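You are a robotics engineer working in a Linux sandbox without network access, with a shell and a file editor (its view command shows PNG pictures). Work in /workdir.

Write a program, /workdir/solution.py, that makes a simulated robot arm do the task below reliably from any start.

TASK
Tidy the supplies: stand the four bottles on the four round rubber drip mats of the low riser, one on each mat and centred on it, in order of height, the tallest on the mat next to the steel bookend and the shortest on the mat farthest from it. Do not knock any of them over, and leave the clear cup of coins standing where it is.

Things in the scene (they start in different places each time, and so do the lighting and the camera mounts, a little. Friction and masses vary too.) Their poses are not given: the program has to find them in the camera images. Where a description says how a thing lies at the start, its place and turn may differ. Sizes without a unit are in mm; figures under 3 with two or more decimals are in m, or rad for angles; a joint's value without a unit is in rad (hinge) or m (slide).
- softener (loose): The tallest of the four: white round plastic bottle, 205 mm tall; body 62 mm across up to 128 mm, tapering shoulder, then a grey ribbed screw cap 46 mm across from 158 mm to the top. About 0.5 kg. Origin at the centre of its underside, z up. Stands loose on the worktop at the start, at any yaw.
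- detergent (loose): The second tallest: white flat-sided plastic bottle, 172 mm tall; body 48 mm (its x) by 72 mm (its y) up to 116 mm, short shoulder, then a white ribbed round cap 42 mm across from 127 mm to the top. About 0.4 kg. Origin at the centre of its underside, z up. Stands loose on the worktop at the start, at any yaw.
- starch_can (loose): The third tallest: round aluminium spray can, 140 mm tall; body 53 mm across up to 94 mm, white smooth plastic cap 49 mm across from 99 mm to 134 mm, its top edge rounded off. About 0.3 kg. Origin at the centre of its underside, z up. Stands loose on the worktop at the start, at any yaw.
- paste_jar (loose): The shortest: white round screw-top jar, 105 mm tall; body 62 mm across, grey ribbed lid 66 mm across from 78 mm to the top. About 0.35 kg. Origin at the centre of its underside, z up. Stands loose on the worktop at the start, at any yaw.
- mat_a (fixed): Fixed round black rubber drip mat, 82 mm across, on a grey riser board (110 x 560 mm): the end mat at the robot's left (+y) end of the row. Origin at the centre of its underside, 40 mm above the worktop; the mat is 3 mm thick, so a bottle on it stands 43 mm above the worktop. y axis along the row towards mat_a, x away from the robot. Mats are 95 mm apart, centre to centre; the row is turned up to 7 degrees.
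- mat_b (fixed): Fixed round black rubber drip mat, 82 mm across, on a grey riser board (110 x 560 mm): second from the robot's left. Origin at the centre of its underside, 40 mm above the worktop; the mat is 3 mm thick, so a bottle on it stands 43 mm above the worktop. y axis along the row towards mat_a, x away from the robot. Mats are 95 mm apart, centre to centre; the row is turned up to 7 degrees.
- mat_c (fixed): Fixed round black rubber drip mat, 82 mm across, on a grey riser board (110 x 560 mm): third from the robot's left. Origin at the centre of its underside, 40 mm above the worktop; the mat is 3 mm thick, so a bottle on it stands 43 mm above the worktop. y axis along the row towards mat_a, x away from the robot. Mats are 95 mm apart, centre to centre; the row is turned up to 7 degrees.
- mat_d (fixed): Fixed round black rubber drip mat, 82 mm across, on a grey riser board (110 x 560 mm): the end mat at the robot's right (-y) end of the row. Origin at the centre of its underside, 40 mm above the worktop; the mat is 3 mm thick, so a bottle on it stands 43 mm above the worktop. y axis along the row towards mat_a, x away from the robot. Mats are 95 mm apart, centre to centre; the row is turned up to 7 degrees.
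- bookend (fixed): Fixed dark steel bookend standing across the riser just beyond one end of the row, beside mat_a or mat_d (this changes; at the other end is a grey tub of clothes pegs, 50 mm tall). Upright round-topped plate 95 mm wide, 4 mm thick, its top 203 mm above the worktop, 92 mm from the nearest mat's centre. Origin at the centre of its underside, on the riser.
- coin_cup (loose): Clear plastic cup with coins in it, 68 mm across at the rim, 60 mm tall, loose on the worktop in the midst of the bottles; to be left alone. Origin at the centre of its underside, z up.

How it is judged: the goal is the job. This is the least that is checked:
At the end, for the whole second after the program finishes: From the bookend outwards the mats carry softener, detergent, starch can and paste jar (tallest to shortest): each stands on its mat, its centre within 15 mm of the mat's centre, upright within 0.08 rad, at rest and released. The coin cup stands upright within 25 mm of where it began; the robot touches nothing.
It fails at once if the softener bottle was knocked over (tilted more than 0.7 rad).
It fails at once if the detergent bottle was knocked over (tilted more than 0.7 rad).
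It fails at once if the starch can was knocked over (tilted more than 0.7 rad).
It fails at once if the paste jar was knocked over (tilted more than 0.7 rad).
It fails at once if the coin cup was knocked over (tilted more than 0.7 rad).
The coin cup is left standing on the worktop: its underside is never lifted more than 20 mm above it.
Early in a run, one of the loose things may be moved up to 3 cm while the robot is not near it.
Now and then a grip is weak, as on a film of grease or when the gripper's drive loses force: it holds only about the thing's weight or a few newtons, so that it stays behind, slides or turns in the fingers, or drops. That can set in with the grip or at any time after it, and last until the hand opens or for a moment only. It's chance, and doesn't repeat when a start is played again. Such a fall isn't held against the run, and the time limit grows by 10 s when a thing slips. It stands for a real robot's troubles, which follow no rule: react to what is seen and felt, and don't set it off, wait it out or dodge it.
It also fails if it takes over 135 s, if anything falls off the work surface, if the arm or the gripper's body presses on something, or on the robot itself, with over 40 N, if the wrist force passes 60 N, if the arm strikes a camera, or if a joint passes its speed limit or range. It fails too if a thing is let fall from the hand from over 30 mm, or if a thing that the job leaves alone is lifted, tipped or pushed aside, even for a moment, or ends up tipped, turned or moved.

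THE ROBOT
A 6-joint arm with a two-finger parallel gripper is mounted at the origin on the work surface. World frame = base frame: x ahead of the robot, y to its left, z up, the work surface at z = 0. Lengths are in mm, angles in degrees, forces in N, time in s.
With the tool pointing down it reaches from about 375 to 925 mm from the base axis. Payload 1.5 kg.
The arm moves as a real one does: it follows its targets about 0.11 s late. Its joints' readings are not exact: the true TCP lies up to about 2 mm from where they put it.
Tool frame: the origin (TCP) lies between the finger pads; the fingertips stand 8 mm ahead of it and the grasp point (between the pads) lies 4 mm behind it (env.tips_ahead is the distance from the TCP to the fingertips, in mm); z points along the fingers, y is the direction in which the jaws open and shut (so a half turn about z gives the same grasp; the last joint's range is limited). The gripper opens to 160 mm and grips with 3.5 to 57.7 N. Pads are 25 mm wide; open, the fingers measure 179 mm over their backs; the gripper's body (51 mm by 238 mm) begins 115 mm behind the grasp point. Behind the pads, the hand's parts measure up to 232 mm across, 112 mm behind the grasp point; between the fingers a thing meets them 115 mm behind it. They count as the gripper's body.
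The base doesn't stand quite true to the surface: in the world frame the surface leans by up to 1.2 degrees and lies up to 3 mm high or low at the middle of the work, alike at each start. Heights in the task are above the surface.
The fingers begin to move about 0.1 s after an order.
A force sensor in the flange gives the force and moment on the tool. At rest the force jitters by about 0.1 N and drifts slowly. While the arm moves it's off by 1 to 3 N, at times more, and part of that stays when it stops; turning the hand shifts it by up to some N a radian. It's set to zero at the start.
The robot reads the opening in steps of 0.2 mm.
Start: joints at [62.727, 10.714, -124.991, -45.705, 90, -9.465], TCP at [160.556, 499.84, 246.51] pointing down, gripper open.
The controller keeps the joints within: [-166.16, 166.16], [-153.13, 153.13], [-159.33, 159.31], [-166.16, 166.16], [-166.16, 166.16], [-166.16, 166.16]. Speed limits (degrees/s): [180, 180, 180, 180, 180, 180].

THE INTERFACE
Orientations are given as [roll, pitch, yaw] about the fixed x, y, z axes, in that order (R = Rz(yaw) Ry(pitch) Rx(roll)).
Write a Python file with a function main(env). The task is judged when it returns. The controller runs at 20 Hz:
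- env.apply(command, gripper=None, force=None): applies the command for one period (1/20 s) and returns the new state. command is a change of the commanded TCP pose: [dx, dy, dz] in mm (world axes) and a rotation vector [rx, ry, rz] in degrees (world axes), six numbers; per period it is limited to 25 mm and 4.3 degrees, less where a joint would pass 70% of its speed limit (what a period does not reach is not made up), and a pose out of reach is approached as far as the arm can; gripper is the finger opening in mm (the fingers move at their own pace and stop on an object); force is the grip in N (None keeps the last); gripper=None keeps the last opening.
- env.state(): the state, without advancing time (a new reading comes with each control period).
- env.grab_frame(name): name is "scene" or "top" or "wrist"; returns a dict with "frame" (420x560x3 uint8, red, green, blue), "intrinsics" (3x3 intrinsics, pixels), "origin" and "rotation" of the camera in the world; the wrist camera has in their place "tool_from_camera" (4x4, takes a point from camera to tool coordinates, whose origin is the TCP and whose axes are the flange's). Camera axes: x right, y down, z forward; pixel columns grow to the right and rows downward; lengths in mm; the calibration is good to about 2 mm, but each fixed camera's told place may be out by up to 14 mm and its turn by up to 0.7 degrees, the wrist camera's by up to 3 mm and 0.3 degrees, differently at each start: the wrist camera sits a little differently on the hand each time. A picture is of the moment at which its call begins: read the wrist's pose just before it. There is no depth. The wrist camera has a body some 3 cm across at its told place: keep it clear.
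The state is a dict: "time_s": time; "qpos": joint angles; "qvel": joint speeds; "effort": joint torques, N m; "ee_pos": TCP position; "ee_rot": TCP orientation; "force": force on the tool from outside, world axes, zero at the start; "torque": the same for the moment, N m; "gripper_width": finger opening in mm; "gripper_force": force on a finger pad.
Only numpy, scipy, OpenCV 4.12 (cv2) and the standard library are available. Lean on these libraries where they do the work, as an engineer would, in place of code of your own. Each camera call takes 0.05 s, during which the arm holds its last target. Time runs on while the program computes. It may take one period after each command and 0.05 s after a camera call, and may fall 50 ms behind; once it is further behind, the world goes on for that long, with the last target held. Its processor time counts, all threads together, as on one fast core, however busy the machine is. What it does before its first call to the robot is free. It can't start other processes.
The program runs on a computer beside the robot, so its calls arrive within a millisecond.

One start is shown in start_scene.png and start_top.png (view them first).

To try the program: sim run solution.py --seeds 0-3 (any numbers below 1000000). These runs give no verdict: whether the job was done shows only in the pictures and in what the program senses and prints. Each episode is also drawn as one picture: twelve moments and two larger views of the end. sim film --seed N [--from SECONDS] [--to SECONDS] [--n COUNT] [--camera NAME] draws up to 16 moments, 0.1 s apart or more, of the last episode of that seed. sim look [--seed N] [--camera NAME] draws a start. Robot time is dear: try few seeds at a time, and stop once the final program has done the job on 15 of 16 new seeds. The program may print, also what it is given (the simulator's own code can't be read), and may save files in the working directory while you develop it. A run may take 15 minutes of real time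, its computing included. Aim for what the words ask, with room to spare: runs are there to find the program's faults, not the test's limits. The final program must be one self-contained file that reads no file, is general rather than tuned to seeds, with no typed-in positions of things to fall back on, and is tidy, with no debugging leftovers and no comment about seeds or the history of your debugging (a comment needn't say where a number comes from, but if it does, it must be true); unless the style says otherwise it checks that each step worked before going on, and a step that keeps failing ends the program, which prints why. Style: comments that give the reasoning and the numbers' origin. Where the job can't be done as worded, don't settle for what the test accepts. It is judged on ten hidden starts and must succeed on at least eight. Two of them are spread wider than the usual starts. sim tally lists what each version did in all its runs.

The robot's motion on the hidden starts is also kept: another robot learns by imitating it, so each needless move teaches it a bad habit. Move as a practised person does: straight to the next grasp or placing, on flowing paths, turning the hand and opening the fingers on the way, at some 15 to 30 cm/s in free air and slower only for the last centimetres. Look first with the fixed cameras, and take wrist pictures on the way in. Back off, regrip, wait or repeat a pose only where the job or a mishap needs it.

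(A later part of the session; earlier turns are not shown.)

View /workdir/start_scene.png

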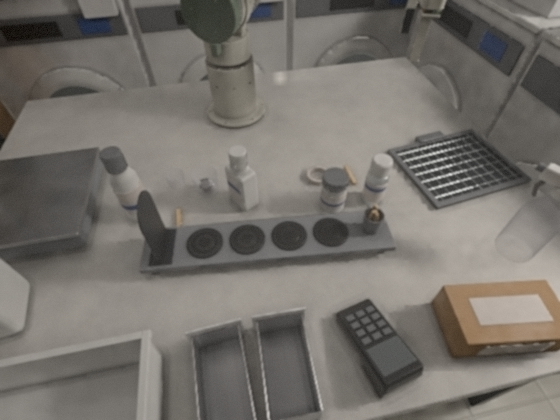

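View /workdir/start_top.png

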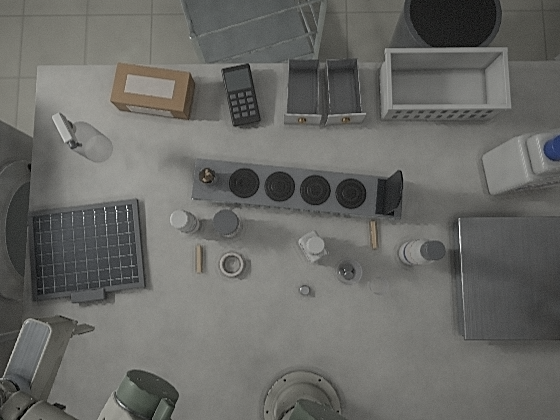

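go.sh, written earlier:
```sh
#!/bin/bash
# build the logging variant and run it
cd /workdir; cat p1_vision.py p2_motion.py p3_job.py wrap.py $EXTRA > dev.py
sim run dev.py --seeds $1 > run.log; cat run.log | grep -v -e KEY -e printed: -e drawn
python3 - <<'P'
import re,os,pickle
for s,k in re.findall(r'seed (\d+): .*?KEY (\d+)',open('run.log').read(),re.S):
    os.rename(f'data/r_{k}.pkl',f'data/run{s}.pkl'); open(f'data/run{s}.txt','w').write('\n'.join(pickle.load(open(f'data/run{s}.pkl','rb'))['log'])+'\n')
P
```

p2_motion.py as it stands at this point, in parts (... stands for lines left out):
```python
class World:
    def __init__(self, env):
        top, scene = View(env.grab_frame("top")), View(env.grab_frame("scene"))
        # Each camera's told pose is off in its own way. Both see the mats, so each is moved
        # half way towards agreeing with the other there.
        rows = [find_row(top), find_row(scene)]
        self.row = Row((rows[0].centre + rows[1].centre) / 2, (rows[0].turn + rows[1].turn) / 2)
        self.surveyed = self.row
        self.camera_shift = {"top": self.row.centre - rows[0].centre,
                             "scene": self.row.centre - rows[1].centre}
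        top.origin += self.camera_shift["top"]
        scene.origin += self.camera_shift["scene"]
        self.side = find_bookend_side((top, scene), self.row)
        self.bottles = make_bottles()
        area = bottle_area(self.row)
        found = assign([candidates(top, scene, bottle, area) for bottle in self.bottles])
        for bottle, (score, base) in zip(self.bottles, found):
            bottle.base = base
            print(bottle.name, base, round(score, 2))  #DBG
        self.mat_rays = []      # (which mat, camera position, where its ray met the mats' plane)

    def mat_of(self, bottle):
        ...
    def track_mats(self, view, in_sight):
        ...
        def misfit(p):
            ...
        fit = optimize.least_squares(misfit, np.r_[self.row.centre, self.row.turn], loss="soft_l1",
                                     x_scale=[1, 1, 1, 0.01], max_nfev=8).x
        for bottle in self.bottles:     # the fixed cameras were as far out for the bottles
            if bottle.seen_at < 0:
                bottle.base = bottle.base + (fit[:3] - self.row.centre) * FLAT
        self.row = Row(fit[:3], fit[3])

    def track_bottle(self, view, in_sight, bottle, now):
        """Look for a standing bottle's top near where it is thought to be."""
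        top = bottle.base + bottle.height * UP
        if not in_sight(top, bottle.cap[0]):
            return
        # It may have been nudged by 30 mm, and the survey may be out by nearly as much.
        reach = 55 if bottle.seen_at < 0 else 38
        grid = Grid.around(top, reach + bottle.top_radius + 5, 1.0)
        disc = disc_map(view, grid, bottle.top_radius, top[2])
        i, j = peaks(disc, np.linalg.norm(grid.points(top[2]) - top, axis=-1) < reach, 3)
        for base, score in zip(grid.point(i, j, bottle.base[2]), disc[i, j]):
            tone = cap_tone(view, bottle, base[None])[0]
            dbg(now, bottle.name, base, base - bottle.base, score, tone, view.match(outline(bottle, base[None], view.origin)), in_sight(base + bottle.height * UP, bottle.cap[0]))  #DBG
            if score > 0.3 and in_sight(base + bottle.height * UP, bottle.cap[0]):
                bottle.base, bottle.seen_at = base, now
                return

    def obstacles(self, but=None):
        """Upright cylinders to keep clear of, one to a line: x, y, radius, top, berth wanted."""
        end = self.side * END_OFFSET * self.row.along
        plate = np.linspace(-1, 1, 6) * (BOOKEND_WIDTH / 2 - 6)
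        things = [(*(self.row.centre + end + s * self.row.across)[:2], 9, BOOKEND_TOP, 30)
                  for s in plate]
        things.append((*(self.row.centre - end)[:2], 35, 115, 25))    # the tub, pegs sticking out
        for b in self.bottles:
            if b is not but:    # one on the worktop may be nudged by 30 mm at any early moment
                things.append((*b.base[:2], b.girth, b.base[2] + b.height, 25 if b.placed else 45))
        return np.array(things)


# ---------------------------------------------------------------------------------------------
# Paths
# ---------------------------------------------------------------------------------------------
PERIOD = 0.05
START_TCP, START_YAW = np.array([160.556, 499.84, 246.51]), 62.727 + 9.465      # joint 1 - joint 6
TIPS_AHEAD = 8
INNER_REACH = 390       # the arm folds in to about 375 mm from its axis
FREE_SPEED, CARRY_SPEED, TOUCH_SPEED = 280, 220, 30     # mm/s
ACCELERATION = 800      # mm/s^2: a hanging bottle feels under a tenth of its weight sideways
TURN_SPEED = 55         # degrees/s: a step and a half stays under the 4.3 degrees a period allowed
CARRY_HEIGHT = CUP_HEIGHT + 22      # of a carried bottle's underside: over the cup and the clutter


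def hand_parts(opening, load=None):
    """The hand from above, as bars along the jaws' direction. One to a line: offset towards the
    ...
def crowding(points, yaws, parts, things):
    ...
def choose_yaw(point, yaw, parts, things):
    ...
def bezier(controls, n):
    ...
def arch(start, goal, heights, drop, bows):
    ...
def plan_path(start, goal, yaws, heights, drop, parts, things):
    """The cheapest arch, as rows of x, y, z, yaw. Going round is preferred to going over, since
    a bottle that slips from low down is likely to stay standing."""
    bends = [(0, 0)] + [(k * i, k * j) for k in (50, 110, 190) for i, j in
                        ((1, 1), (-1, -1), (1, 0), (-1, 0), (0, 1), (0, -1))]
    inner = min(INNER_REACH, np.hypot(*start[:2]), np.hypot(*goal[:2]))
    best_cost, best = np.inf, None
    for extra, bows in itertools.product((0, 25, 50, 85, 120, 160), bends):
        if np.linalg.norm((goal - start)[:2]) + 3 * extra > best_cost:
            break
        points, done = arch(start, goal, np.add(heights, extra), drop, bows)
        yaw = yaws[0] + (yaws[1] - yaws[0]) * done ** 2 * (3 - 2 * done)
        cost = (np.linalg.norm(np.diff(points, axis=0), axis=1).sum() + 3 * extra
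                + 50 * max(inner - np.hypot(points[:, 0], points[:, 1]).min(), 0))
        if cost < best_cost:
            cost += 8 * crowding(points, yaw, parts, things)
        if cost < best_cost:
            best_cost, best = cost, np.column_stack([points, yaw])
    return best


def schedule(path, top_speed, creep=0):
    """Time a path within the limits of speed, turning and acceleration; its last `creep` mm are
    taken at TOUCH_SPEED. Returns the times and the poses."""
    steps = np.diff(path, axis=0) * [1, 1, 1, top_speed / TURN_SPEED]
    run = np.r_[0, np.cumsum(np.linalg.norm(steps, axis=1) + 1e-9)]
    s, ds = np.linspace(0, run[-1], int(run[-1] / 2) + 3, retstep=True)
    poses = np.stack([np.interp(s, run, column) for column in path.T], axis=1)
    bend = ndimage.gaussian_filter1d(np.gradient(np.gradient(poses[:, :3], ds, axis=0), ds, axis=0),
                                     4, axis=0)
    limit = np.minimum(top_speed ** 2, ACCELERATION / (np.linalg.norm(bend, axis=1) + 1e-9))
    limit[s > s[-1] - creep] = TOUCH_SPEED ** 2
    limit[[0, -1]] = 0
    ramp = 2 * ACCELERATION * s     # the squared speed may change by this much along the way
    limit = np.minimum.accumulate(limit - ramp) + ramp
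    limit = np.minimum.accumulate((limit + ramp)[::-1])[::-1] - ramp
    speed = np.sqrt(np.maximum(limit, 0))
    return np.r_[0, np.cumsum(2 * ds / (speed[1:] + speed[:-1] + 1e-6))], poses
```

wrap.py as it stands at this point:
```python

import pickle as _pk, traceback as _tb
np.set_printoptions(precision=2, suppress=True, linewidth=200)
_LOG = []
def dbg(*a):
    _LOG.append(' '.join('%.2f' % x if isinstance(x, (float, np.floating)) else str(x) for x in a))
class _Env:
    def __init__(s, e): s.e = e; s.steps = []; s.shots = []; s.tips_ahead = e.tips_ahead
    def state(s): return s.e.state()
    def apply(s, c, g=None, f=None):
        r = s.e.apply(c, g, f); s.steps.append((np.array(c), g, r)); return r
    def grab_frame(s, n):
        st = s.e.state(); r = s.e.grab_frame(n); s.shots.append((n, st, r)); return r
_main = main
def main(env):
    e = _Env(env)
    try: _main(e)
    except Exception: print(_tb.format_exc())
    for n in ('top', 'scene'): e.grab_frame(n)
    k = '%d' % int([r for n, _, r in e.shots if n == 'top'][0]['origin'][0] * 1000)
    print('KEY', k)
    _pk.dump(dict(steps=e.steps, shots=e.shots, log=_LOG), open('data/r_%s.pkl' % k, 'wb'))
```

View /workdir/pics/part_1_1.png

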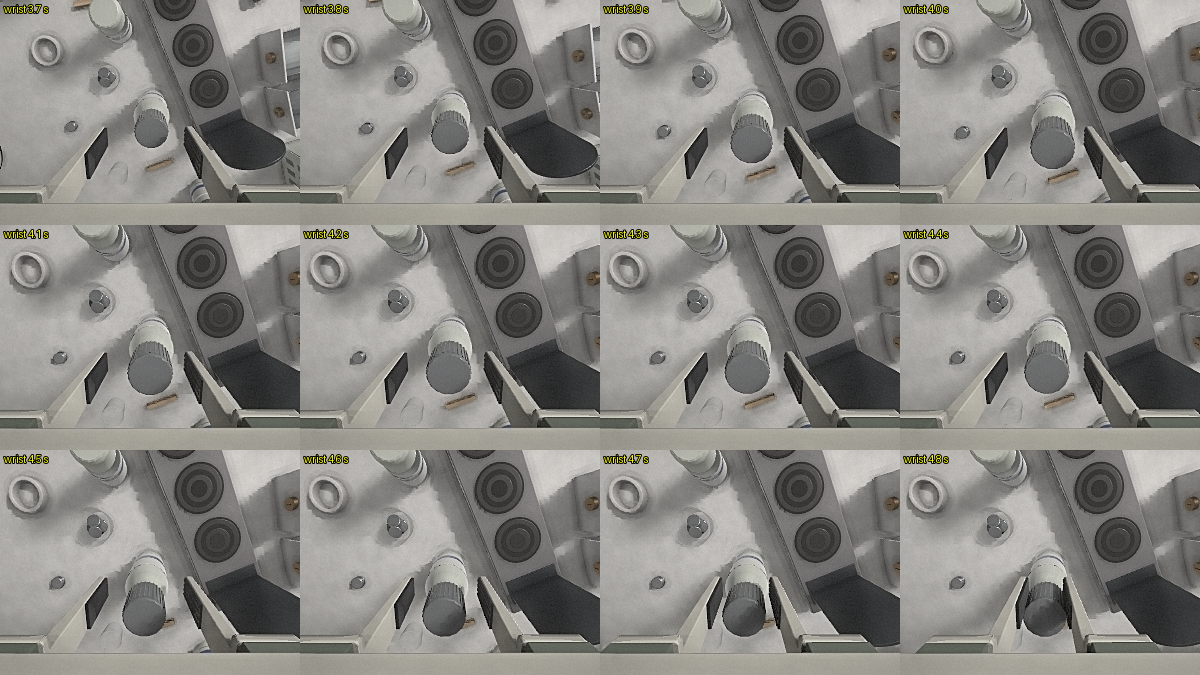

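```bash
cd /workdir; python3 - <<'E'
s=open('p2_motion.py').read()
s=s.replace('''            cost += 8 * crowding(points, yaw, parts, things)
''','''            # The plumb stretches at the ends are the same for every arch, and don't count.
            open_air = np.all([np.linalg.norm((points - end)[:, :2], axis=1) > 6
                               for end in (start, goal)], axis=0)
            if open_air.any():
                cost += 8 * crowding(points[open_air], yaw[open_air], parts, things)
''')
a=s.index("    speed = np.sqrt(np.maximum(limit, 0))")
s=s[:a]+'''    speed = np.sqrt(np.maximum(limit, 0))
    when = np.r_[0, np.cumsum(2 * ds / (speed[1:] + speed[:-1] + 1e-6))]
    # Sudden changes of acceleration throw the arm some mm off its path, so they are smoothed.
    times = np.arange(-0.1, when[-1] + 0.11, 0.01)
    poses = np.stack([np.interp(times, when, column) for column in poses.T], axis=1)
    return times - times[0], ndimage.uniform_filter1d(poses, 20, axis=0, mode="nearest")
'''
s=s.replace("ACCELERATION = 800 ","ACCELERATION = 700 ").replace("280, 220, 30 ","280, 220, 40 ")
a=s.index("    def track_bottle"); b=s.index("    def obstacles")
s=s[:a]+'''    def track_bottle(self, view, in_sight, bottle, now, reach=None):
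        """Look for a standing bottle's top within `reach` of where it is thought to be."""
        top = bottle.base + bottle.height * UP
        if reach is None:
            if not in_sight(top, bottle.cap[0]):
                return False
            # It may have been nudged by 30 mm, and the survey may be out by nearly as much.
            reach = 55 if bottle.seen_at < 0 else 38
        grid = Grid.around(top, reach + bottle.top_radius + 5, 1.0)
        disc = disc_map(view, grid, bottle.top_radius, top[2])
        i, j = peaks(disc, np.linalg.norm(grid.points(top[2]) - top, axis=-1) < reach, 3)
        bases = grid.point(i, j, bottle.base[2])
        if not len(bases):
            return False
        scores = disc[i, j] + view.match(outline(bottle, bases, view.origin)) / 2
        base = bases[scores.argmax()]
        dbg(now, bottle.name, base, base - bottle.base, 'sc', scores, 'disc', disc[i, j], 'tone', cap_tone(view, bottle, bases), in_sight(base + bottle.height * UP, bottle.top_radius))  #DBG
        if scores.max() < 0.45 or not in_sight(base + bottle.height * UP, bottle.top_radius - 2):
            return False
        bottle.base, bottle.seen_at = base, now
        return True

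'''+s[b:]
open('p2_motion.py','w').write(s)
s=open('wrap.py').read()
s=s.replace('''    except Exception: print(_tb.format_exc())
    for n in ('top', 'scene'): e.grab_frame(n)
''','''    except BaseException: print(_tb.format_exc()[-600:])
    try:
        for n in ('top', 'scene'): e.grab_frame(n)
    except BaseException: pass
''').replace("    k = '%d'","    print('DONE')\n    k = '%d'").replace("    print('DONE')\n","")
s=s.replace("    e = _Env(env)\n","    e = _Env(env)\n").replace("st = s.e.state(); r = s.e.grab_frame(n); s.shots.append((n, st, r)); return r","""st = s.e.state(); r = s.e.grab_frame(n); s.shots.append((n, st, r))
        if n == 'top' and not hasattr(s, 'k'): s.k = '%d' % int(r['origin'][0] * 1000); print('KEY', s.k)
        return r""")
a=s.index("    k = '%d' % int([")
s=s[:a]+"    _pk.dump(dict(steps=e.steps, shots=e.shots, log=_LOG), open('data/r_%s.pkl' % e.k, 'wb'))\n"
open('wrap.py','w').write(s)
s=open('go.sh').read()
s=s.replace("    os.rename","    if not os.path.exists(f'data/r_{k}.pkl'): print('no dump',s); continue\n    os.rename")
open('go.sh','w').write(s)
s=open('p2_motion.py').read().replace("            print(bottle.name, base, round(score, 2))  #DBG","            dbg('survey', bottle.name, base, score)  #DBG"); open('p2_motion.py','w').write(s)
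E
cat > p3_job.py <<'E'


# ---------------------------------------------------------------------------------------------
# The arm
# ---------------------------------------------------------------------------------------------
GRIP_FORCE = 25     # pads hold several times a bottle's 5 N, yet slide before the wrist feels 60 N
BUMP_FORCE = 18     # well over the 8 N by which the reading jumps in free motion


class Arm:
    """Moves the hand, pointing down, through poses x, y, z, yaw."""

    def __init__(self, env):
        self.env, self.state = env, env.state()
        # Commands are changes to the commanded pose, which starts as the task says. The first
        # reading lies some mm below it, until the arm moves.
        self.target, self.step = np.r_[START_TCP, START_YAW], np.zeros(4)
        self.opening = 160
        self.forces = [np.array(self.state["force"])]
        shot = env.grab_frame("wrist")
        self.mount, self.K = np.asarray(shot["tool_from_camera"]), np.asarray(shot["intrinsics"])
        self.looked_at = -np.inf

    @property
    def time(self):
        return self.state["time_s"]

    @property
    def position(self):
        return np.array(self.state["ee_pos"])

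    @property
    def width(self):
        return self.state["gripper_width"]

    @property
    def push(self):
        """The force just now less that of the last half second, which takes out drift and load."""
        return self.forces[-1] - np.median(self.forces[-10:], axis=0)

    def command(self, pose):
        step = pose - self.target
        self.step = step / max(1, np.linalg.norm(step[:3]) / 24, abs(step[3]) / 4.2)
        self.state = self.env.apply(np.r_[self.step[:3], 0, 0, self.step[3]], self.opening, GRIP_FORCE)
        self.target = self.target + self.step
        self.forces.append(np.array(self.state["force"]))

    def wait(self, seconds, until=lambda: False):
        """Hold still for `seconds` at most; returns whether `until` came true."""
        for _ in range(round(seconds / PERIOD)):
            if until():
                break
            self.command(self.target)
        return until()

    def brake(self):
        for share in (0.7, 0.6, 0.4, 0):
            self.command(self.target + share * self.step)

    def look(self):
        self.state = self.env.state()
        self.looked_at = self.time
        return View(self.env.grab_frame("wrist"), self.state)

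    def in_sight(self, centre, radius):
        """Whether a level circle is in the wrist picture and not behind the hand."""
        eye = self.mount[:3, 3]
        rim = rotation(self.state["ee_rot"]).inv().apply(circle(centre, radius, 12) - self.position)
        pixels = (rim - eye) @ self.mount[:3, :3] @ self.K.T
        pixels = pixels[:, :2] / pixels[:, 2:]
        if not ((pixels > 4) & (pixels < (556, 376))).all():    # the hand's body fills rows 380 on
            return False
        ray = eye + (rim - eye)[:, None] * np.linspace(0.3, 1, 50)[:, None]
        outward = np.abs(ray[..., 1]) - self.width / 2
        in_finger = ((np.abs(ray[..., 0]) < 14) & (outward > 0) & (outward < 14)
                     & (ray[..., 2] < TIPS_AHEAD + 2))
        return in_finger.any(axis=1).sum() <= 1

    def follow(self, path, speed, creep=0, shift=None, wants_picture=None):
        """Run along a path, yielding after each period: a wrist View if `wants_picture()`, else
        None. `shift()` is how far the goal has moved since the path was planned; it is eased in."""
        times, poses = schedule(path, speed, creep)
        t, offset, rate = 0.0, np.zeros(3), np.zeros(3)
        while True:
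            wanted = shift() if shift else offset
            if t >= times[-1] and np.linalg.norm(wanted - offset) < 1.5:
                return
            # Critically damped, at 8 rad/s.
            rate += np.clip(64 * (wanted - offset) - 16 * rate, -ACCELERATION, ACCELERATION) * PERIOD
            offset = offset + rate * PERIOD
            # A picture holds the target for a second period, so the steps either side are longer.
            picture = wants_picture is not None and wants_picture()
            t += PERIOD * (1.5 if picture else 1)
            self.command(np.array([np.interp(t, times, column) for column in poses.T]) + np.r_[offset, 0])
            if np.linalg.norm(self.push) > BUMP_FORCE and not (creep and self.push[2] > 0):
                self.command(np.r_[self.position, self.target[3]])
                raise Mishap("the hand bumped into something")
            t += PERIOD / 2 * picture
            yield self.look() if picture else None

    def move(self, *points, speed=FREE_SPEED):
        """Straight lines through the points, keeping the yaw."""
        for _ in self.follow(np.array([self.target] + [np.r_[p, self.target[3]] for p in points]), speed):
            pass


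# ---------------------------------------------------------------------------------------------
# The job
# ---------------------------------------------------------------------------------------------
TOLERANCE = 10      # on a placed bottle's centre: the task's 15 mm less what the camera may be out
LEAN = 13           # 1.2 degrees over the longest carry: how much early or late a bottle may land


class Job:
    def __init__(self, env):
        self.arm, self.world = Arm(env), World(env)
        self.clear = 0.0    # the TCP height that frees the fingers from what they are round

    def observe(self, view, held=None):
        self.world.track_mats(view, self.arm.in_sight)
        for bottle in self.world.bottles:
            if bottle is not held:
                self.world.track_bottle(view, self.arm.in_sight, bottle, self.arm.time)

    def worth_a_look(self, held=None):
        """Whether a picture now would show mats or a waiting bottle that are not well known."""
        arm, world = self.arm, self.world
        if arm.time - arm.looked_at < 0.5:
            return False
        if len(world.mat_rays) < 10 and any(arm.in_sight(m, MAT_RADIUS) for m in world.row.mats):
            return True
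        return any(b is not held and not b.placed and arm.time - b.seen_at > 4
                   and arm.in_sight(b.base + b.height * UP, b.cap[0]) for b in world.bottles)

    def reach(self, bottle):
        """Bring the open fingers down round the cap, steering by wrist pictures on the way."""
        arm, world = self.arm, self.world
        # Early on, the fingers leave room for a 30 mm nudge to either side.
        opening = 2 * bottle.cap[0] + (64 if bottle is world.bottles[0] else 40)
        planned, depth = bottle.base, (bottle.tips_at + TIPS_AHEAD) * UP
        over = planned[2] + bottle.height + TIPS_AHEAD      # the tips level with its top
        parts, things = hand_parts(opening), world.obstacles(but=bottle)
        yaw = choose_yaw(planned + depth, arm.target[3], parts, things)
        path = plan_path(arm.target[:3], planned + depth, (arm.target[3], yaw),
                         (max(self.clear, arm.target[2]), over + 55),
                         over + 12 - (planned + depth)[2], parts, things)

        def distance():
            return np.linalg.norm((bottle.base - arm.target[:3])[:2])

        def wants_picture():
            return arm.target[2] > over + 10 and (self.worth_a_look() or (
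                distance() < 160 and arm.time - arm.looked_at > 0.2 and arm.time - bottle.seen_at > 0.4
                and arm.in_sight(bottle.base + bottle.height * UP, bottle.cap[0])))

        for view in arm.follow(path, FREE_SPEED, 0, lambda: bottle.base - planned, wants_picture):
            if view:
                self.observe(view)
            if arm.position[2] > self.clear - 25:
                arm.opening, self.clear = opening, 0.0
            # The fingers only go down past the top if it was seen there a moment ago.
            coming_down = not self.clear and arm.step[2] < 0 and distance() < 60
            if coming_down and over + 10 < arm.target[2] < over + 28 and (
                    arm.time - bottle.seen_at > 1.5 or np.linalg.norm((bottle.base - planned)[:2]) > 14 and distance() > 14):
                dbg(arm.time, 'GATE', distance(), arm.time - bottle.seen_at)  #DBG
                arm.brake()
                if not world.track_bottle(arm.look(), arm.in_sight, bottle, arm.time, 60):
                    raise Mishap("it is not where it was seen")
                arm.move(np.r_[bottle.base[:2], over + 12], bottle.base + depth)
                break
        self.clear = over + 30

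    def grip(self, bottle):
        """Close on the cap. Returns where the bottle's base is, seen from the TCP in the hand's axes."""
        arm, world = self.arm, self.world
        opening, depth = arm.opening, (bottle.tips_at + TIPS_AHEAD) * UP
        for _ in range(3):
            # It may have been nudged at the last moment.
            world.track_bottle(arm.look(), arm.in_sight, bottle, arm.time, 38)
            if np.linalg.norm((bottle.base - arm.target[:3])[:2]) > 5:
                dbg(arm.time, 'SHIFT', bottle.base - arm.target[:3])  #DBG
                arm.move(bottle.base + depth)
            arm.opening = 0
            arm.wait(1.2, lambda: arm.state["gripper_force"] > 0.8 * GRIP_FORCE)
            world.track_bottle(arm.look(), arm.in_sight, bottle, arm.time, 30)
            offset = Rotation.from_euler("z", -arm.target[3], degrees=True).apply(bottle.base - arm.position)
            dbg(arm.time, 'gripped', bottle.name, arm.width, arm.state['gripper_force'], offset, arm.target[3])  #DBG
            # On the caps the opening reads up to 2.5 mm under their size; the pads are 25 mm wide.
            if abs(arm.width + 1.5 - 2 * bottle.cap[0]) < 3.5 and abs(offset[0]) < 8:
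                return offset * [1, 0, 1]       # the fingers centre it the other way
            self.release(opening)
        raise Mishap("the grip is off centre")

    def release(self, opening):
        arm = self.arm
        shut, arm.opening = arm.width, opening
        arm.wait(1.0, lambda: arm.width > min(shut + 10, opening - 2))

    def slide(self, view, bottle, offset, before):
        """How far the bottle has slid down through the fingers, from where its top appears."""
        top = (self.arm.position + bottle.height * UP
               + Rotation.from_euler("z", self.arm.state["ee_rot"][2], degrees=True).apply(offset))
        grid = Grid.around(top, bottle.top_radius + 10, 1.0)
        near = np.linalg.norm(grid.points(top[2]) - top, axis=-1) < 2.5
        slides = np.arange(0, bottle.height - bottle.tips_at, 3.0)
        scores = np.array([disc_map(view, grid, bottle.top_radius, top[2] - s)[near].max() for s in slides])
        dbg(self.arm.time, 'slide', slides[scores.argmax()], scores)  #DBG
        return slides[scores.argmax()] if scores.max() > 0.25 else before

    def carry(self, bottle, offset):
        """Take the gripped bottle to its mat and lower it until it is felt to stand."""
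        arm, world = self.arm, self.world
        start, width, slid = arm.target[:3], arm.width, 0.0
        things = world.obstacles(but=bottle)
        parts = hand_parts(2 * bottle.cap[0] + 28, bottle)
        yaw = choose_yaw(world.mat_of(bottle) - offset[2] * UP, arm.target[3], parts, things)

        def rest():
            """Where the TCP is when the bottle stands in the middle of its mat."""
            return world.mat_of(bottle) - Rotation.from_euler("z", yaw, degrees=True).apply(offset) + slid * UP

        planned = rest()
        path = plan_path(start, planned, (arm.target[3], yaw), (CARRY_HEIGHT - offset[2],) * 2,
                         LEAN + 3, parts, things)
        path = np.vstack([path, path[-1] - [0, 0, LEAN + 7, 0]])

        def wants_picture():
            return (arm.position[2] > start[2] + 12 and arm.time - arm.looked_at > 0.45
                    and arm.target[2] > rest()[2] + LEAN + 5) or (arm.looked_at < began and arm.position[2] > start[2] + 12)

        began = arm.time + 0.06
        for view in arm.follow(path, CARRY_SPEED, 2 * LEAN + 7, lambda: rest() - planned, wants_picture):
            if arm.width < width - 6:
                dbg(arm.time, 'LOST')  #DBG
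                arm.brake()
                bottle.base = np.r_[arm.position[:2], 0]
                raise Mishap("it slipped out of the fingers")
            if view:
                slid = self.slide(view, bottle, offset, slid)
                self.observe(view, held=bottle)
            if np.linalg.norm((arm.position - rest())[:2]) < 12 and arm.step[2] < 0 and arm.push[2] > 3.5:
                break
        else:
            dbg('NO TOUCH')  #DBG
        dbg(arm.time, 'touch', bottle.name, arm.position - rest(), rest(), arm.push, arm.width)  #DBG
        arm.target, held_at = arm.target, np.r_[arm.target[:2], arm.position[2], arm.target[3]]
        arm.opening = 2 * bottle.cap[0] + 28
        arm.command(held_at)
        self.release(arm.opening)
        bottle.base = world.mat_of(bottle)
        self.clear = bottle.base[2] + bottle.height + TIPS_AHEAD + 30
        if not world.track_bottle(arm.look(), arm.in_sight, bottle, arm.time, 30):
            raise Mishap("it is not seen standing on its mat")
        dbg(arm.time, 'PLACED', bottle.name, bottle.base - world.mat_of(bottle))  #DBG
        if np.linalg.norm((bottle.base - world.mat_of(bottle))[:2]) > TOLERANCE:
            raise Mishap("it stands off the middle of its mat")
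        bottle.placed = True

    def recover(self, bottle):
        arm, world = self.arm, self.world
        arm.opening = 160
        arm.wait(0.3)
        arm.move(np.r_[arm.target[:2], 300])
        arm.wait(0.3)
        self.clear = 0
        for z in (0, MAT_HEIGHT):
            bottle.base = np.r_[bottle.base[:2], z]
            if world.track_bottle(arm.look(), arm.in_sight, bottle, arm.time, 100):
                return
        raise Failure("lost")

    def run(self):
        for bottle in self.world.bottles:
            for _ in range(4):
                try:
                    self.reach(bottle)
                    self.carry(bottle, self.grip(bottle))
                    break
                except Mishap as mishap:
                    print(f"{self.arm.time:.1f} s, {bottle.name}: {mishap}")
                    self.recover(bottle)
        self.arm.move(np.r_[self.arm.target[:2], self.clear + 10])
        self.observe(self.arm.look())  #DBG
        print([np.round((b.base - self.world.mat_of(b))[:2], 1).tolist() for b in self.world.bottles])  #DBG


def main(env):
    Job(env).run()
E
./go.sh 0-3; cat data/run0.txt; grep -E "grip|touch|GATE|SHIFT|slide|LOST|PLACED" data/run[123].txt
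```

```text
seed 0: ran (32.14 s, 1.39 s of it while the program computed)
  peaks (forces smoothed over 0.04 s; joint_speed as a share of its limit): {'wrist_N': 26.08, 'joint_speed': 0.36}
    9.0 s, softener: it stands off the middle of its mat
    [[1.5, 1.9], [-0.0, 0.8], [-0.0, -1.0], [2.0, 1.0]]
seed 1: ran (61.19 s, 1.84 s of it while the program computed)
  peaks (forces smoothed over 0.04 s; joint_speed as a share of its limit): {'wrist_N': 16.94, 'joint_speed': 0.4}
    18.3 s, starch can: it slipped out of the fingers
    32.4 s, paste jar: it is not seen standing on its mat
    40.1 s, paste jar: the grip is off centre
    48.0 s, paste jar: the grip is off centre
    56.0 s, paste jar: the grip is off centre
    [[-3.1, -0.5], [-0.9, -2.0], [0.0, -0.9], [7.0, 16.1]]
seed 2: ran (25.3 s, 1.35 s of it while the program computed)
  peaks (forces smoothed over 0.04 s; joint_speed as a share of its limit): {'wrist_N': 26.01, 'joint_speed': 0.36}
    [[-0.2, 1.2], [1.2, 1.5], [1.0, 0.4], [1.0, 0.0]]
seed 3: ran (39.91 s, 1.76 s of it while the program computed)
  peaks (forces smoothed over 0.04 s; joint_speed as a share of its limit): {'wrist_N': 28.51, 'joint_speed': 0.36}
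    6.9 s, softener: it stands off the middle of its mat
    15.8 s, detergent: it slipped out of the fingers
    25.7 s, starch can: it slipped out of the fingers
    [[2.5, 3.0], [0.1, -1.0], [1.0, 1.0], [2.0, -1.0]]
4 run
survey softener [ 314. -330.    0.] 1.73
survey detergent [ 410. -116.    0.] 1.92
survey starch can [490. 212.   0.] 2.05
survey paste jar [522.  94.   0.] 2.35
2.05 starch can [493. 209.   0.] [ 3. -3.  0.] sc [0.92 0.35 0.16] disc [0.59 0.18 0.14] tone [ 0.14  0.14 -0.03] True
2.60 starch can [494. 208.   0.] [ 1. -1.  0.] sc [0.86 0.27 0.05] disc [ 0.61  0.18 -0.06] tone [0.09 0.11 0.03] True
2.60 paste jar [526.  96.   0.] [4. 2. 0.] sc [0.57 0.3  0.03] disc [ 0.42  0.15 -0.1 ] tone [-0.08 -0.12 -0.1 ] True
3.15 paste jar [526.  93.   0.] [ 0. -3.  0.] sc [ 0.69  0.03 -0.15] disc [ 0.45 -0.06 -0.18] tone [-0.15 -0.23 -0.14] True
3.70 detergent [ 414.24 -121.37    0.  ] [-2. -5.  0.] sc [0.87 0.11 0.19] disc [0.6 0.1 0.1] tone [ 0.06 -0.01 -0.01] True
4.20 softener [ 321.24 -333.37    0.  ] [ 1. -3.  0.] sc [0.75 0.04 0.03] disc [ 0.46  0.01 -0.01] tone [-0.13 -0.32 -0.3 ] True
4.20 detergent [ 423.24 -107.37    0.  ] [ 9. 14.  0.] sc [ 0.69  0.07 -0.26] disc [ 0.51  0.02 -0.29] tone [ 0.03  0.   -0.05] False
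5.15 softener [ 321.24 -333.37    0.  ] [0. 0. 0.] sc [ 0.77 -0.06 -0.25] disc [ 0.5  -0.08 -0.29] tone [-0.2  -0.32 -0.26] True
5.70 softener [ 322.24 -333.37    0.  ] [1. 0. 0.] sc [ 0.53  0.08 -0.23] disc [ 0.34 -0.02 -0.29] tone [-0.16 -0.3  -0.1 ] True
5.70 gripped softener 43.56 24.93 [   0.52   -0.89 -174.34] 72.19
6.25 slide 0.00 [ 0.32  0.29  0.24  0.1   0.01 -0.04 -0.08 -0.13 -0.21 -0.22 -0.24 -0.24 -0.19]
6.75 slide 0.00 [ 0.34  0.32  0.28  0.14  0.04 -0.03 -0.09 -0.1  -0.18 -0.16 -0.18 -0.23 -0.23]
7.27 slide 0.00 [ 0.36  0.33  0.29  0.2   0.13  0.01 -0.07 -0.08 -0.1  -0.11 -0.15 -0.18 -0.2 ]
7.27 detergent [ 423.24 -106.37    0.  ] [0. 1. 0.] sc [0.83 0.03 0.  ] disc [0.55 0.01 0.01] tone [ 0.02 -0.01 -0.01] True
7.80 slide 0.00 [ 0.35  0.33  0.34  0.23  0.16  0.11  0.07  0.03  0.02 -0.01 -0.07 -0.14 -0.08]
7.80 detergent [ 423.24 -106.37    0.  ] [0. 0. 0.] sc [ 0.62 -0.03 -0.06] disc [ 0.55 -0.01 -0.02] tone [ 0.03 -0.   -0.  ] True
8.30 slide 0.00 [ 0.38  0.37  0.29  0.18  0.14  0.09  0.04  0.01  0.01  0.   -0.03 -0.07 -0.08]
8.30 detergent [ 422.24 -106.37    0.  ] [-1.  0.  0.] sc [0.74 0.06 0.06] disc [0.6  0.06 0.04] tone [ 0.06 -0.   -0.01] True
8.82 touch softener [-0.49 -0.8   1.72] [ 618.55 -118.21  219.45] [-5.94  0.63  9.63] 43.56
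9.02 softener [ 611.71 -127.72   45.11] [ -7. -10.   0.] sc [ 0.72 -0.   -0.17] disc [ 0.43 -0.09 -0.31] tone [-0.01 -0.1   0.03] True
9.02 PLACED softener [ -7. -10.   0.]
10.57 softener [ 606.71 -144.72    0.  ] [ -5. -17.   0.] sc [0.37 0.25 0.27] disc [0.24 0.21 0.18] tone [-0.14  0.01  0.06] True
10.62 softener [ 612.71 -126.72   43.  ] [1. 1. 0.] sc [0.79 0.37 0.31] disc [0.5  0.28 0.19] tone [-0.16  0.05  0.04] True
11.07 softener [ 613.71 -126.72   43.  ] [1. 0. 0.] sc [0.85 0.21 0.05] disc [ 0.53  0.11 -0.12] tone [-0.17 -0.19  0.06] True
11.07 detergent [ 422.24 -106.37    0.  ] [0. 0. 0.] sc [0.92 0.08 0.03] disc [0.69 0.09 0.04] tone [ 0.06  0.   -0.01] True
11.72 softener [ 612.71 -126.72   43.  ] [-1.  0.  0.] sc [ 0.84 -0.07 -0.14] disc [ 0.52 -0.08 -0.23] tone [-0.09 -0.2  -0.78] True
12.27 softener [ 614.71 -127.72   43.  ] [ 2. -1.  0.] sc [0.74 0.1  0.05] disc [ 0.43 -0.   -0.01] tone [-0.01 -0.1  -0.16] True
12.27 gripped softener 43.56 24.96 [  -0.52   -1.23 -174.2 ] 72.19
12.82 slide 0.00 [ 0.41  0.37  0.22  0.15  0.14  0.06  0.02 -0.05 -0.06 -0.05 -0.08 -0.15 -0.19]
12.82 detergent [ 422.24 -106.37    0.  ] [0. 0. 0.] sc [0.8  0.05 0.03] disc [0.62 0.04 0.04] tone [ 0.05 -0.   -0.  ] True
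13.68 touch softener [ 0.84 -0.42 -2.62] [ 618.59 -117.17  219.87] [-7.48  2.08 15.31] 43.56
13.88 softener [ 618.43 -116.67   45.67] [0. 1. 0.] sc [ 0.77  0.07 -0.15] disc [ 0.47 -0.   -0.29] tone [-0.   -0.15 -0.07] True
13.88 PLACED softener [0. 1. 0.]
14.88 softener [ 619.43 -115.67   45.67] [1. 1. 0.] sc [ 0.72  0.26 -0.23] disc [ 0.41  0.04 -0.28] tone [-0.21 -0.15 -0.11] True
14.88 detergent [ 422.24 -106.37    0.  ] [0. 0. 0.] sc [ 0.91  0.01 -0.  ] disc [0.65 0.02 0.01] tone [ 0.04 -0.01 -0.01] True
15.33 softener [ 620.43 -115.67   45.67] [1. 0. 0.] sc [ 0.82 -0.19 -0.28] disc [ 0.49 -0.21 -0.28] tone [-0.15 -0.2  -0.21] True
15.33 detergent [ 423.24 -106.37    0.  ] [1. 0. 0.] sc [0.8  0.12 0.09] disc [0.62 0.05 0.04] tone [ 0.06 -0.01 -0.01] True
16.13 detergent [ 424.24 -107.37    0.  ] [ 1. -1.  0.] sc [ 0.76  0.21 -0.13] disc [ 0.58  0.14 -0.17] tone [ 0.   -0.01 -0.  ] True
16.58 detergent [ 424.24 -108.37    0.  ] [ 0. -1.  0.] sc [ 0.62  0.01 -0.18] disc [ 0.36 -0.12 -0.2 ] tone [0.01 0.01 0.01] True
16.58 gripped detergent 39.60 24.98 [  -0.97   -0.89 -143.88] 72.19
17.13 slide 0.00 [ 0.37  0.33  0.19  0.08  0.07  0.03  0.   -0.05 -0.08 -0.14 -0.22 -0.25 -0.28]
17.63 slide 3.00 [ 0.34  0.34  0.17  0.11  0.08  0.04 -0.   -0.05 -0.06 -0.13 -0.17 -0.2  -0.25]
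18.13 slide 0.00 [ 0.34  0.33  0.14  0.07  0.06  0.01 -0.02 -0.08 -0.1  -0.13 -0.16 -0.2  -0.25]
18.13 paste jar [524.  93.   0.] [-2.  0.  0.] sc [ 0.7   0.06 -0.02] disc [ 0.52 -0.05 -0.11] tone [-0.28 -0.27 -0.28] True
19.00 touch detergent [0.88 0.03 0.24] [629.75 -22.38 189.39] [-10.11   0.5   16.79] 39.60
19.20 detergent [629.45 -23.3   45.51] [ 0. -0.  0.] sc [ 0.71  0.14 -0.11] disc [ 0.47 -0.06 -0.24] tone [0.02 0.02 0.01] True
19.20 PLACED detergent [ 0. -0.  0.]
20.15 detergent [629.45 -22.3   45.51] [0. 1. 0.] sc [ 0.89  0.06 -0.04] disc [ 0.6  -0.01 -0.17] tone [ 0.07 -0.19  0.03] True
20.15 starch can [493. 207.   0.] [-1. -1.  0.] sc [ 0.79 -0.04 -0.02] disc [ 0.59 -0.1  -0.14] tone [ 0.01 -0.37  0.01] True
20.15 paste jar [524.  92.   0.] [ 0. -1.  0.] sc [ 0.84  0.07 -0.07] disc [ 0.58 -0.01 -0.15] tone [-0.31 -0.24 -0.17] True
20.60 starch can [494. 207.   0.] [1. 0. 0.] sc [ 0.85 -0.68] disc [ 0.6  -0.58] tone [ 0.03 -0.19] True
20.60 paste jar [524.  94.   0.] [0. 2. 0.] sc [ 0.8   0.15 -0.11] disc [ 0.58  0.04 -0.15] tone [-0.18 -0.18 -0.11] True
21.50 starch can [495. 207.   0.] [1. 0. 0.] sc [0.9  0.29 0.28] disc [0.59 0.19 0.17] tone [-0.    0.03  0.01] True
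21.90 starch can [496. 207.   0.] [1. 0. 0.] sc [0.7  0.34 0.36] disc [0.43 0.21 0.2 ] tone [0.01 0.01 0.05] True
21.90 gripped starch can 48.71 25.16 [   0.04   -1.63 -110.98] 72.19
22.45 slide 3.00 [ 0.47  0.48  0.3   0.19  0.14  0.16  0.14  0.11  0.11  0.08  0.04 -0.01 -0.04]
23.00 slide 0.00 [ 0.48  0.47  0.27  0.19  0.19  0.2   0.21  0.18  0.18  0.14  0.06  0.01 -0.05]
23.00 paste jar [524.  95.   0.] [0. 1. 0.] sc [ 0.23 -0.11 -0.09] disc [ 0.15 -0.14 -0.15] tone [-0.14  0.01 -0.27] True
23.55 slide 3.00 [ 0.43  0.44  0.24  0.16  0.24  0.25  0.24  0.23  0.21  0.19  0.12  0.04 -0.03]
24.20 touch starch can [ 0.92  0.96 -1.37] [639.91  71.23 158.93] [-8.07  0.86 15.65] 48.71
24.40 starch can [640.92  69.26  44.95] [ 1. -2.  0.] sc [0.87 0.47 0.27] disc [0.59 0.33 0.15] tone [0.   0.01 0.05] True
24.40 PLACED starch can [ 1. -2.  0.]
24.65 starch can [639.92  70.26  44.95] [-1.  1.  0.] sc [0.94 0.4  0.24] disc [0.6  0.19 0.1 ] tone [0.   0.   0.04] True
24.65 paste jar [524.  93.   0.] [ 0. -1.  0.] sc [ 0.88  0.21 -0.18] disc [ 0.62  0.11 -0.22] tone [-0.31 -0.26 -0.31] True
25.65 paste jar [524.  94.   0.] [0. 1. 0.] sc [ 0.8   0.33 -0.1 ] disc [ 0.57  0.18 -0.18] tone [-0.12 -0.14 -0.13] True
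26.10 paste jar [525.  92.   0.] [ 1. -2.  0.] sc [ 0.78 -0.1  -0.1 ] disc [ 0.51 -0.15 -0.16] tone [-0.17 -0.25 -0.09] True
26.65 paste jar [525.  92.   0.] [0. 0. 0.] sc [ 0.74  0.09 -0.01] disc [ 0.47 -0.03 -0.11] tone [-0.04 -0.18 -0.05] True
27.10 paste jar [527.  92.   0.] [2. 0. 0.] sc [ 0.72  0.39 -0.  ] disc [ 0.47  0.22 -0.12] tone [-0.02 -0.08 -0.06] False
27.10 gripped paste jar 63.56 25.00 [ -0.13  -1.71 -78.76] 82.19
27.60 slide 3.00 [0.42 0.45 0.43 0.27 0.19 0.16 0.16 0.17 0.16 0.14 0.11 0.1 ]
28.15 slide 3.00 [0.45 0.49 0.47 0.3  0.23 0.2  0.19 0.21 0.19 0.16 0.13 0.12]
28.68 slide 3.00 [0.44 0.49 0.43 0.26 0.2  0.15 0.16 0.18 0.16 0.14 0.12 0.12]
29.54 touch paste jar [ 0.14  0.32 -3.54] [650.5  165.81 126.82] [-13.42   0.24  20.85] 63.56
29.74 paste jar [652.48 166.68  45.06] [2. 1. 0.] sc [0.69 0.39 0.27] disc [0.48 0.23 0.09] tone [-0.01 -0.02 -0.03] True
29.74 PLACED paste jar [2. 1. 0.]
30.69 paste jar [652.48 166.68  45.06] [0. 0. 0.] sc [ 0.66  0.13 -0.16] disc [ 0.42 -0.03 -0.27] tone [-0.04 -0.04 -0.13] True
data/run1.txt:4.71 gripped softener 40.39 23.69 [ -20.31    0.72 -174.19] 72.19
data/run1.txt:4.96 SHIFT [  -7.87  -19.35 -174.  ]
data/run1.txt:6.06 gripped softener 43.76 24.82 [  -0.12    1.1  -174.03] 72.19
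data/run1.txt:6.61 slide 0.00 [ 0.3   0.27  0.19  0.09  0.07  0.02  0.02 -0.02 -0.03 -0.01 -0.02  0.01  0.  ]
data/run1.txt:7.13 slide 0.00 [ 0.32  0.29  0.22  0.11  0.06  0.    0.   -0.01 -0.05 -0.04 -0.03 -0.03 -0.02]
data/run1.txt:7.64 slide 0.00 [ 0.2   0.17  0.13  0.05  0.06 -0.01 -0.04 -0.04 -0.07 -0.05 -0.05 -0.05 -0.04]
data/run1.txt:8.11 touch softener [-0.51 -0.    1.72] [632.58 -29.18 217.42] [-3.82  0.64 11.17] 43.56
data/run1.txt:8.31 PLACED softener [-3.  0.  0.]
data/run1.txt:11.51 gripped detergent 39.60 24.85 [   0.15    1.49 -143.86] 72.19
data/run1.txt:12.06 slide 0.00 [ 0.22  0.21  0.1  -0.05 -0.05 -0.13 -0.22 -0.26 -0.25 -0.24 -0.22 -0.22 -0.24]
data/run1.txt:12.56 slide 0.00 [ 0.24  0.2   0.01 -0.06 -0.05 -0.15 -0.23 -0.24 -0.24 -0.22 -0.21 -0.22 -0.23]
data/run1.txt:13.08 slide 0.00 [ 0.17  0.15  0.06 -0.04 -0.06 -0.15 -0.21 -0.23 -0.22 -0.19 -0.19 -0.19 -0.2 ]
data/run1.txt:13.58 slide 0.00 [ 0.22  0.21  0.06 -0.04 -0.05 -0.13 -0.21 -0.19 -0.17 -0.16 -0.17 -0.23 -0.24]
data/run1.txt:14.08 slide 0.00 [ 0.2   0.17  0.11  0.03  0.03 -0.07 -0.15 -0.1  -0.09 -0.1  -0.1  -0.14 -0.19]
data/run1.txt:14.52 touch detergent [-0.27  0.71  6.71] [621.95  65.45 185.09] [-6.52  0.27 12.35] 39.60
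data/run1.txt:14.72 PLACED detergent [-1. -2.  0.]
data/run1.txt:17.42 gripped starch can 48.51 25.13 [  -1.49    1.23 -110.96] 72.19
data/run1.txt:17.97 slide 24.00 [-0.55 -0.52 -0.52 -0.43 -0.3  -0.23 -0.09  0.13  0.32  0.32  0.3   0.23  0.22]
data/run1.txt:18.13 LOST
data/run1.txt:21.68 gripped starch can 48.51 25.07 [  -1.53    1.2  -110.61] 72.19
data/run1.txt:22.18 slide 0.00 [0.3  0.28 0.23 0.11 0.15 0.2  0.19 0.18 0.18 0.19 0.2  0.19 0.14]
data/run1.txt:22.73 slide 0.00 [0.29 0.28 0.23 0.09 0.11 0.2  0.21 0.2  0.21 0.21 0.21 0.18 0.13]
data/run1.txt:23.53 touch starch can [0.32 0.02 3.56] [611.69 161.47 151.98] [-4.25 -2.09 12.61] 48.31
data/run1.txt:23.73 PLACED starch can [-2.  0.  0.]
data/run1.txt:27.68 gripped paste jar 63.56 24.98 [ -0.44   1.17 -78.65] 72.19
data/run1.txt:28.23 slide 0.00 [0.48 0.44 0.36 0.21 0.14 0.13 0.12 0.14 0.17 0.19 0.19 0.18]
data/run1.txt:28.78 slide 0.00 [0.47 0.43 0.35 0.19 0.16 0.17 0.16 0.21 0.24 0.23 0.23 0.21]
data/run1.txt:29.29 slide 0.00 [0.5  0.43 0.37 0.2  0.14 0.16 0.17 0.2  0.26 0.27 0.27 0.26]
data/run1.txt:29.80 slide 0.00 [0.48 0.42 0.36 0.19 0.11 0.08 0.09 0.14 0.21 0.23 0.26 0.25]
data/run1.txt:30.32 slide 0.00 [0.5  0.44 0.36 0.17 0.12 0.09 0.06 0.09 0.17 0.22 0.24 0.24]
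data/run1.txt:30.83 slide 0.00 [0.46 0.39 0.3  0.17 0.12 0.05 0.   0.08 0.15 0.2  0.23 0.24]
data/run1.txt:31.38 slide 0.00 [0.47 0.37 0.26 0.15 0.11 0.07 0.02 0.02 0.1  0.15 0.18 0.22]
data/run1.txt:31.92 slide 0.00 [ 0.44  0.35  0.21  0.15  0.13  0.06  0.   -0.03  0.05  0.11  0.13  0.16]
data/run1.txt:32.19 touch paste jar [-0.71 -3.6  57.41] [600.65 254.82 120.02] [2.97 2.43 5.35] 63.56
data/run1.txt:36.84 gripped paste jar 0.40 0.00 [  0.59   0.58 -78.31] 82.19
data/run1.txt:38.34 gripped paste jar 0.40 0.00 [  0.65   0.49 -78.04] 82.19
data/run1.txt:39.84 gripped paste jar 0.40 0.00 [  0.65   0.49 -78.04] 82.19
data/run1.txt:44.79 gripped paste jar 0.40 0.00 [  0.42   0.23 -78.33] 82.19
data/run1.txt:46.29 gripped paste jar 0.40 0.00 [  0.48   0.12 -78.03] 82.19
data/run1.txt:47.79 gripped paste jar 0.40 0.00 [  0.47   0.12 -78.03] 82.19
data/run1.txt:52.79 gripped paste jar 0.40 0.00 [  1.1   0.4 -78.3] 87.19
data/run1.txt:54.29 gripped paste jar 0.40 0.00 [  1.03   0.22 -78.08] 87.19
data/run1.txt:55.79 gripped paste jar 0.40 0.00 [  1.03   0.22 -78.07] 87.19
data/run2.txt:3.86 gripped softener 43.56 25.00 [   0.08   -1.05 -174.25] 72.19
data/run2.txt:4.41 slide 3.00 [ 0.35  0.38  0.36  0.18 -0.01 -0.08 -0.1  -0.12 -0.16 -0.18 -0.19 -0.2  -0.2 ]
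data/run2.txt:4.91 slide 6.00 [ 0.31  0.35  0.36  0.17 -0.   -0.06 -0.07 -0.09 -0.14 -0.19 -0.25 -0.24 -0.22]
data/run2.txt:5.41 slide 3.00 [ 0.38  0.39  0.38  0.22  0.06 -0.04 -0.08 -0.1  -0.17 -0.22 -0.27 -0.31 -0.25]
data/run2.txt:5.91 slide 3.00 [ 0.35  0.36  0.35  0.21  0.09 -0.03 -0.05 -0.07 -0.13 -0.16 -0.21 -0.25 -0.23]
data/run2.txt:6.53 touch softener [1.23 1.32 1.29] [630.87  54.16 220.25] [-4.6   1.72 11.09] 43.56
data/run2.txt:6.72 PLACED softener [-1.  2.  0.]
data/run2.txt:9.38 gripped detergent 39.60 24.98 [   0.91   -0.48 -143.77] 72.19
data/run2.txt:9.93 slide 3.00 [ 0.4   0.44  0.29  0.15  0.09  0.02 -0.04 -0.11 -0.12 -0.17 -0.24 -0.3  -0.25]
data/run2.txt:10.47 slide 3.00 [ 0.4   0.41  0.3   0.17  0.11  0.03 -0.06 -0.13 -0.15 -0.18 -0.23 -0.28 -0.27]
data/run2.txt:10.97 slide 0.00 [ 0.45  0.45  0.29  0.17  0.14  0.06 -0.04 -0.12 -0.15 -0.22 -0.27 -0.3  -0.24]
data/run2.txt:11.64 touch detergent [ 1.17 -0.45  0.62] [621.17 -40.9  187.76] [-9.76  2.22 16.06] 39.60
data/run2.txt:11.84 PLACED detergent [1. 0. 0.]
data/run2.txt:14.54 gripped starch can 48.31 25.23 [  -1.31   -0.5  -110.87] 42.19
data/run2.txt:15.09 slide 0.00 [0.43 0.4  0.33 0.12 0.17 0.22 0.23 0.24 0.25 0.24 0.23 0.16 0.04]
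data/run2.txt:15.59 slide 0.00 [0.44 0.4  0.32 0.17 0.23 0.25 0.25 0.24 0.24 0.26 0.24 0.14 0.06]
data/run2.txt:16.14 slide 3.00 [0.41 0.43 0.36 0.23 0.24 0.25 0.24 0.23 0.21 0.21 0.18 0.12 0.06]
data/run2.txt:16.69 slide 3.00 [0.42 0.45 0.36 0.24 0.23 0.24 0.23 0.21 0.22 0.21 0.18 0.11 0.05]
data/run2.txt:17.41 touch starch can [ 1.02 -0.09 -1.71] [ 612.2  -133.48  159.12] [-4.22  1.78  4.9 ] 48.31
data/run2.txt:17.61 PLACED starch can [ 2. -1.  0.]
data/run2.txt:20.31 gripped paste jar 63.56 24.98 [  0.97  -1.11 -78.69] 57.19
data/run2.txt:20.81 slide 3.00 [0.47 0.48 0.45 0.31 0.2  0.14 0.13 0.13 0.12 0.12 0.12 0.1 ]
data/run2.txt:21.36 slide 3.00 [0.5  0.51 0.47 0.34 0.22 0.17 0.17 0.19 0.16 0.16 0.13 0.11]
data/run2.txt:21.88 slide 0.00 [0.52 0.51 0.5  0.34 0.23 0.19 0.2  0.23 0.21 0.19 0.17 0.14]
data/run2.txt:22.75 touch paste jar [-0.15 -0.16  1.3 ] [ 601.19 -230.3   123.8 ] [-11.42   6.12  23.23] 63.56
data/run2.txt:22.95 PLACED paste jar [ 1. -1.  0.]
data/run3.txt:3.54 gripped softener 43.56 24.98 [   0.17   -0.79 -174.61] 72.19
data/run3.txt:4.09 slide 6.00 [ 0.26  0.26  0.33  0.18  0.03  0.01 -0.   -0.06 -0.14 -0.18 -0.2  -0.22 -0.2 ]
data/run3.txt:4.64 slide 6.00 [ 0.25  0.31  0.33  0.16  0.02 -0.   -0.01 -0.05 -0.14 -0.18 -0.2  -0.21 -0.17]
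data/run3.txt:5.16 slide 3.00 [ 0.3   0.37  0.35  0.13  0.01 -0.04 -0.05 -0.11 -0.17 -0.21 -0.22 -0.23 -0.27]
data/run3.txt:5.67 slide 3.00 [ 0.29  0.32  0.29  0.08 -0.03 -0.05 -0.08 -0.13 -0.15 -0.2  -0.23 -0.27 -0.33]
data/run3.txt:6.18 slide 3.00 [ 0.25  0.33  0.29  0.07 -0.05 -0.08 -0.07 -0.13 -0.19 -0.23 -0.23 -0.29 -0.32]
data/run3.txt:6.73 touch softener [1.16 1.41 4.16] [657.79  68.93 220.82] [-4.69  1.55 12.19] 43.56
data/run3.txt:6.93 PLACED softener [ 0. 12.  0.]
data/run3.txt:10.18 gripped softener 43.56 24.97 [  -0.95   -0.09 -174.35] 72.19
data/run3.txt:10.73 slide 0.00 [ 0.37  0.32  0.31  0.2   0.13  0.07  0.01 -0.02 -0.09 -0.13 -0.15 -0.22 -0.26]
data/run3.txt:11.55 touch softener [ 0.9   0.27 -1.1 ] [657.82  70.31 218.55] [-3.94  0.53 11.81] 43.56
data/run3.txt:11.75 PLACED softener [ 1. -1.  0.]
data/run3.txt:14.90 gripped detergent 39.60 24.94 [  -0.27   -0.75 -143.77] 72.19
data/run3.txt:15.45 slide 6.00 [ 0.27  0.3   0.31  0.28  0.23  0.11  0.04 -0.01 -0.07 -0.12 -0.15 -0.21 -0.23]
data/run3.txt:15.55 LOST
data/run3.txt:18.95 gripped detergent 39.60 24.96 [  -0.58   -0.11 -143.33] 72.19
data/run3.txt:19.50 slide 0.00 [ 0.33  0.3   0.24  0.16  0.13  0.04 -0.07 -0.11 -0.17 -0.22 -0.25 -0.21 -0.19]
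data/run3.txt:20.05 slide 0.00 [ 0.33  0.3   0.26  0.17  0.13  0.03 -0.03 -0.07 -0.17 -0.26 -0.25 -0.24 -0.22]
data/run3.txt:20.60 slide 0.00 [ 0.33  0.3   0.26  0.17  0.11  0.05 -0.   -0.03 -0.15 -0.19 -0.23 -0.27 -0.23]
data/run3.txt:21.12 slide 0.00 [ 0.34  0.29  0.26  0.2   0.12  0.09  0.04 -0.06 -0.1  -0.14 -0.15 -0.18 -0.21]
data/run3.txt:21.93 touch detergent [ 0.69 -0.87 -0.2 ] [659.49 -25.   187.96] [-7.22 -2.35 14.64] 39.60
data/run3.txt:22.12 PLACED detergent [ 1. -3.  0.]
data/run3.txt:24.82 gripped starch can 48.31 25.11 [  -1.75   -0.65 -110.92] 82.19
data/run3.txt:25.32 slide 18.00 [-0.28 -0.21 -0.04  0.2   0.41  0.53  0.54  0.54  0.46  0.3   0.15  0.06 -0.  ]
data/run3.txt:25.48 LOST
data/run3.txt:29.03 gripped starch can 48.31 25.24 [  -0.85   -0.76 -110.42] 82.19
data/run3.txt:29.53 slide 3.00 [ 0.52  0.53  0.35  0.18  0.03  0.05  0.07  0.05  0.06  0.05  0.04  0.01 -0.02]
data/run3.txt:30.08 slide 0.00 [0.54 0.53 0.38 0.23 0.15 0.05 0.01 0.01 0.01 0.02 0.02 0.02 0.  ]
data/run3.txt:30.61 slide 0.00 [0.54 0.53 0.38 0.24 0.13 0.05 0.09 0.08 0.08 0.1  0.14 0.12 0.12]
data/run3.txt:31.12 touch starch can [ 0.2  -0.41  0.62] [ 661.48 -119.73  155.25] [-8.99  2.   20.11] 48.31
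data/run3.txt:31.32 PLACED starch can [ 1. -1.  0.]
data/run3.txt:34.32 gripped paste jar 63.56 25.00 [ -0.07  -0.47 -78.69] 92.19
data/run3.txt:34.87 slide 0.00 [ 0.54  0.47  0.41  0.22  0.07 -0.01 -0.   -0.04 -0.04 -0.01 -0.02 -0.01]
data/run3.txt:35.38 slide 0.00 [ 0.57  0.51  0.44  0.25  0.1   0.03  0.03  0.02  0.01  0.   -0.   -0.  ]
data/run3.txt:35.91 slide 0.00 [0.58 0.52 0.46 0.26 0.13 0.04 0.03 0.03 0.03 0.03 0.02 0.03]
data/run3.txt:36.43 slide 0.00 [0.53 0.49 0.44 0.25 0.09 0.02 0.04 0.03 0.04 0.04 0.04 0.03]
data/run3.txt:37.36 touch paste jar [ 1.47 -1.05  3.35] [ 663.51 -215.47  123.52] [-5.74  1.78 13.67] 63.56
data/run3.txt:37.56 PLACED paste jar [ 2. -2.  0.]
```

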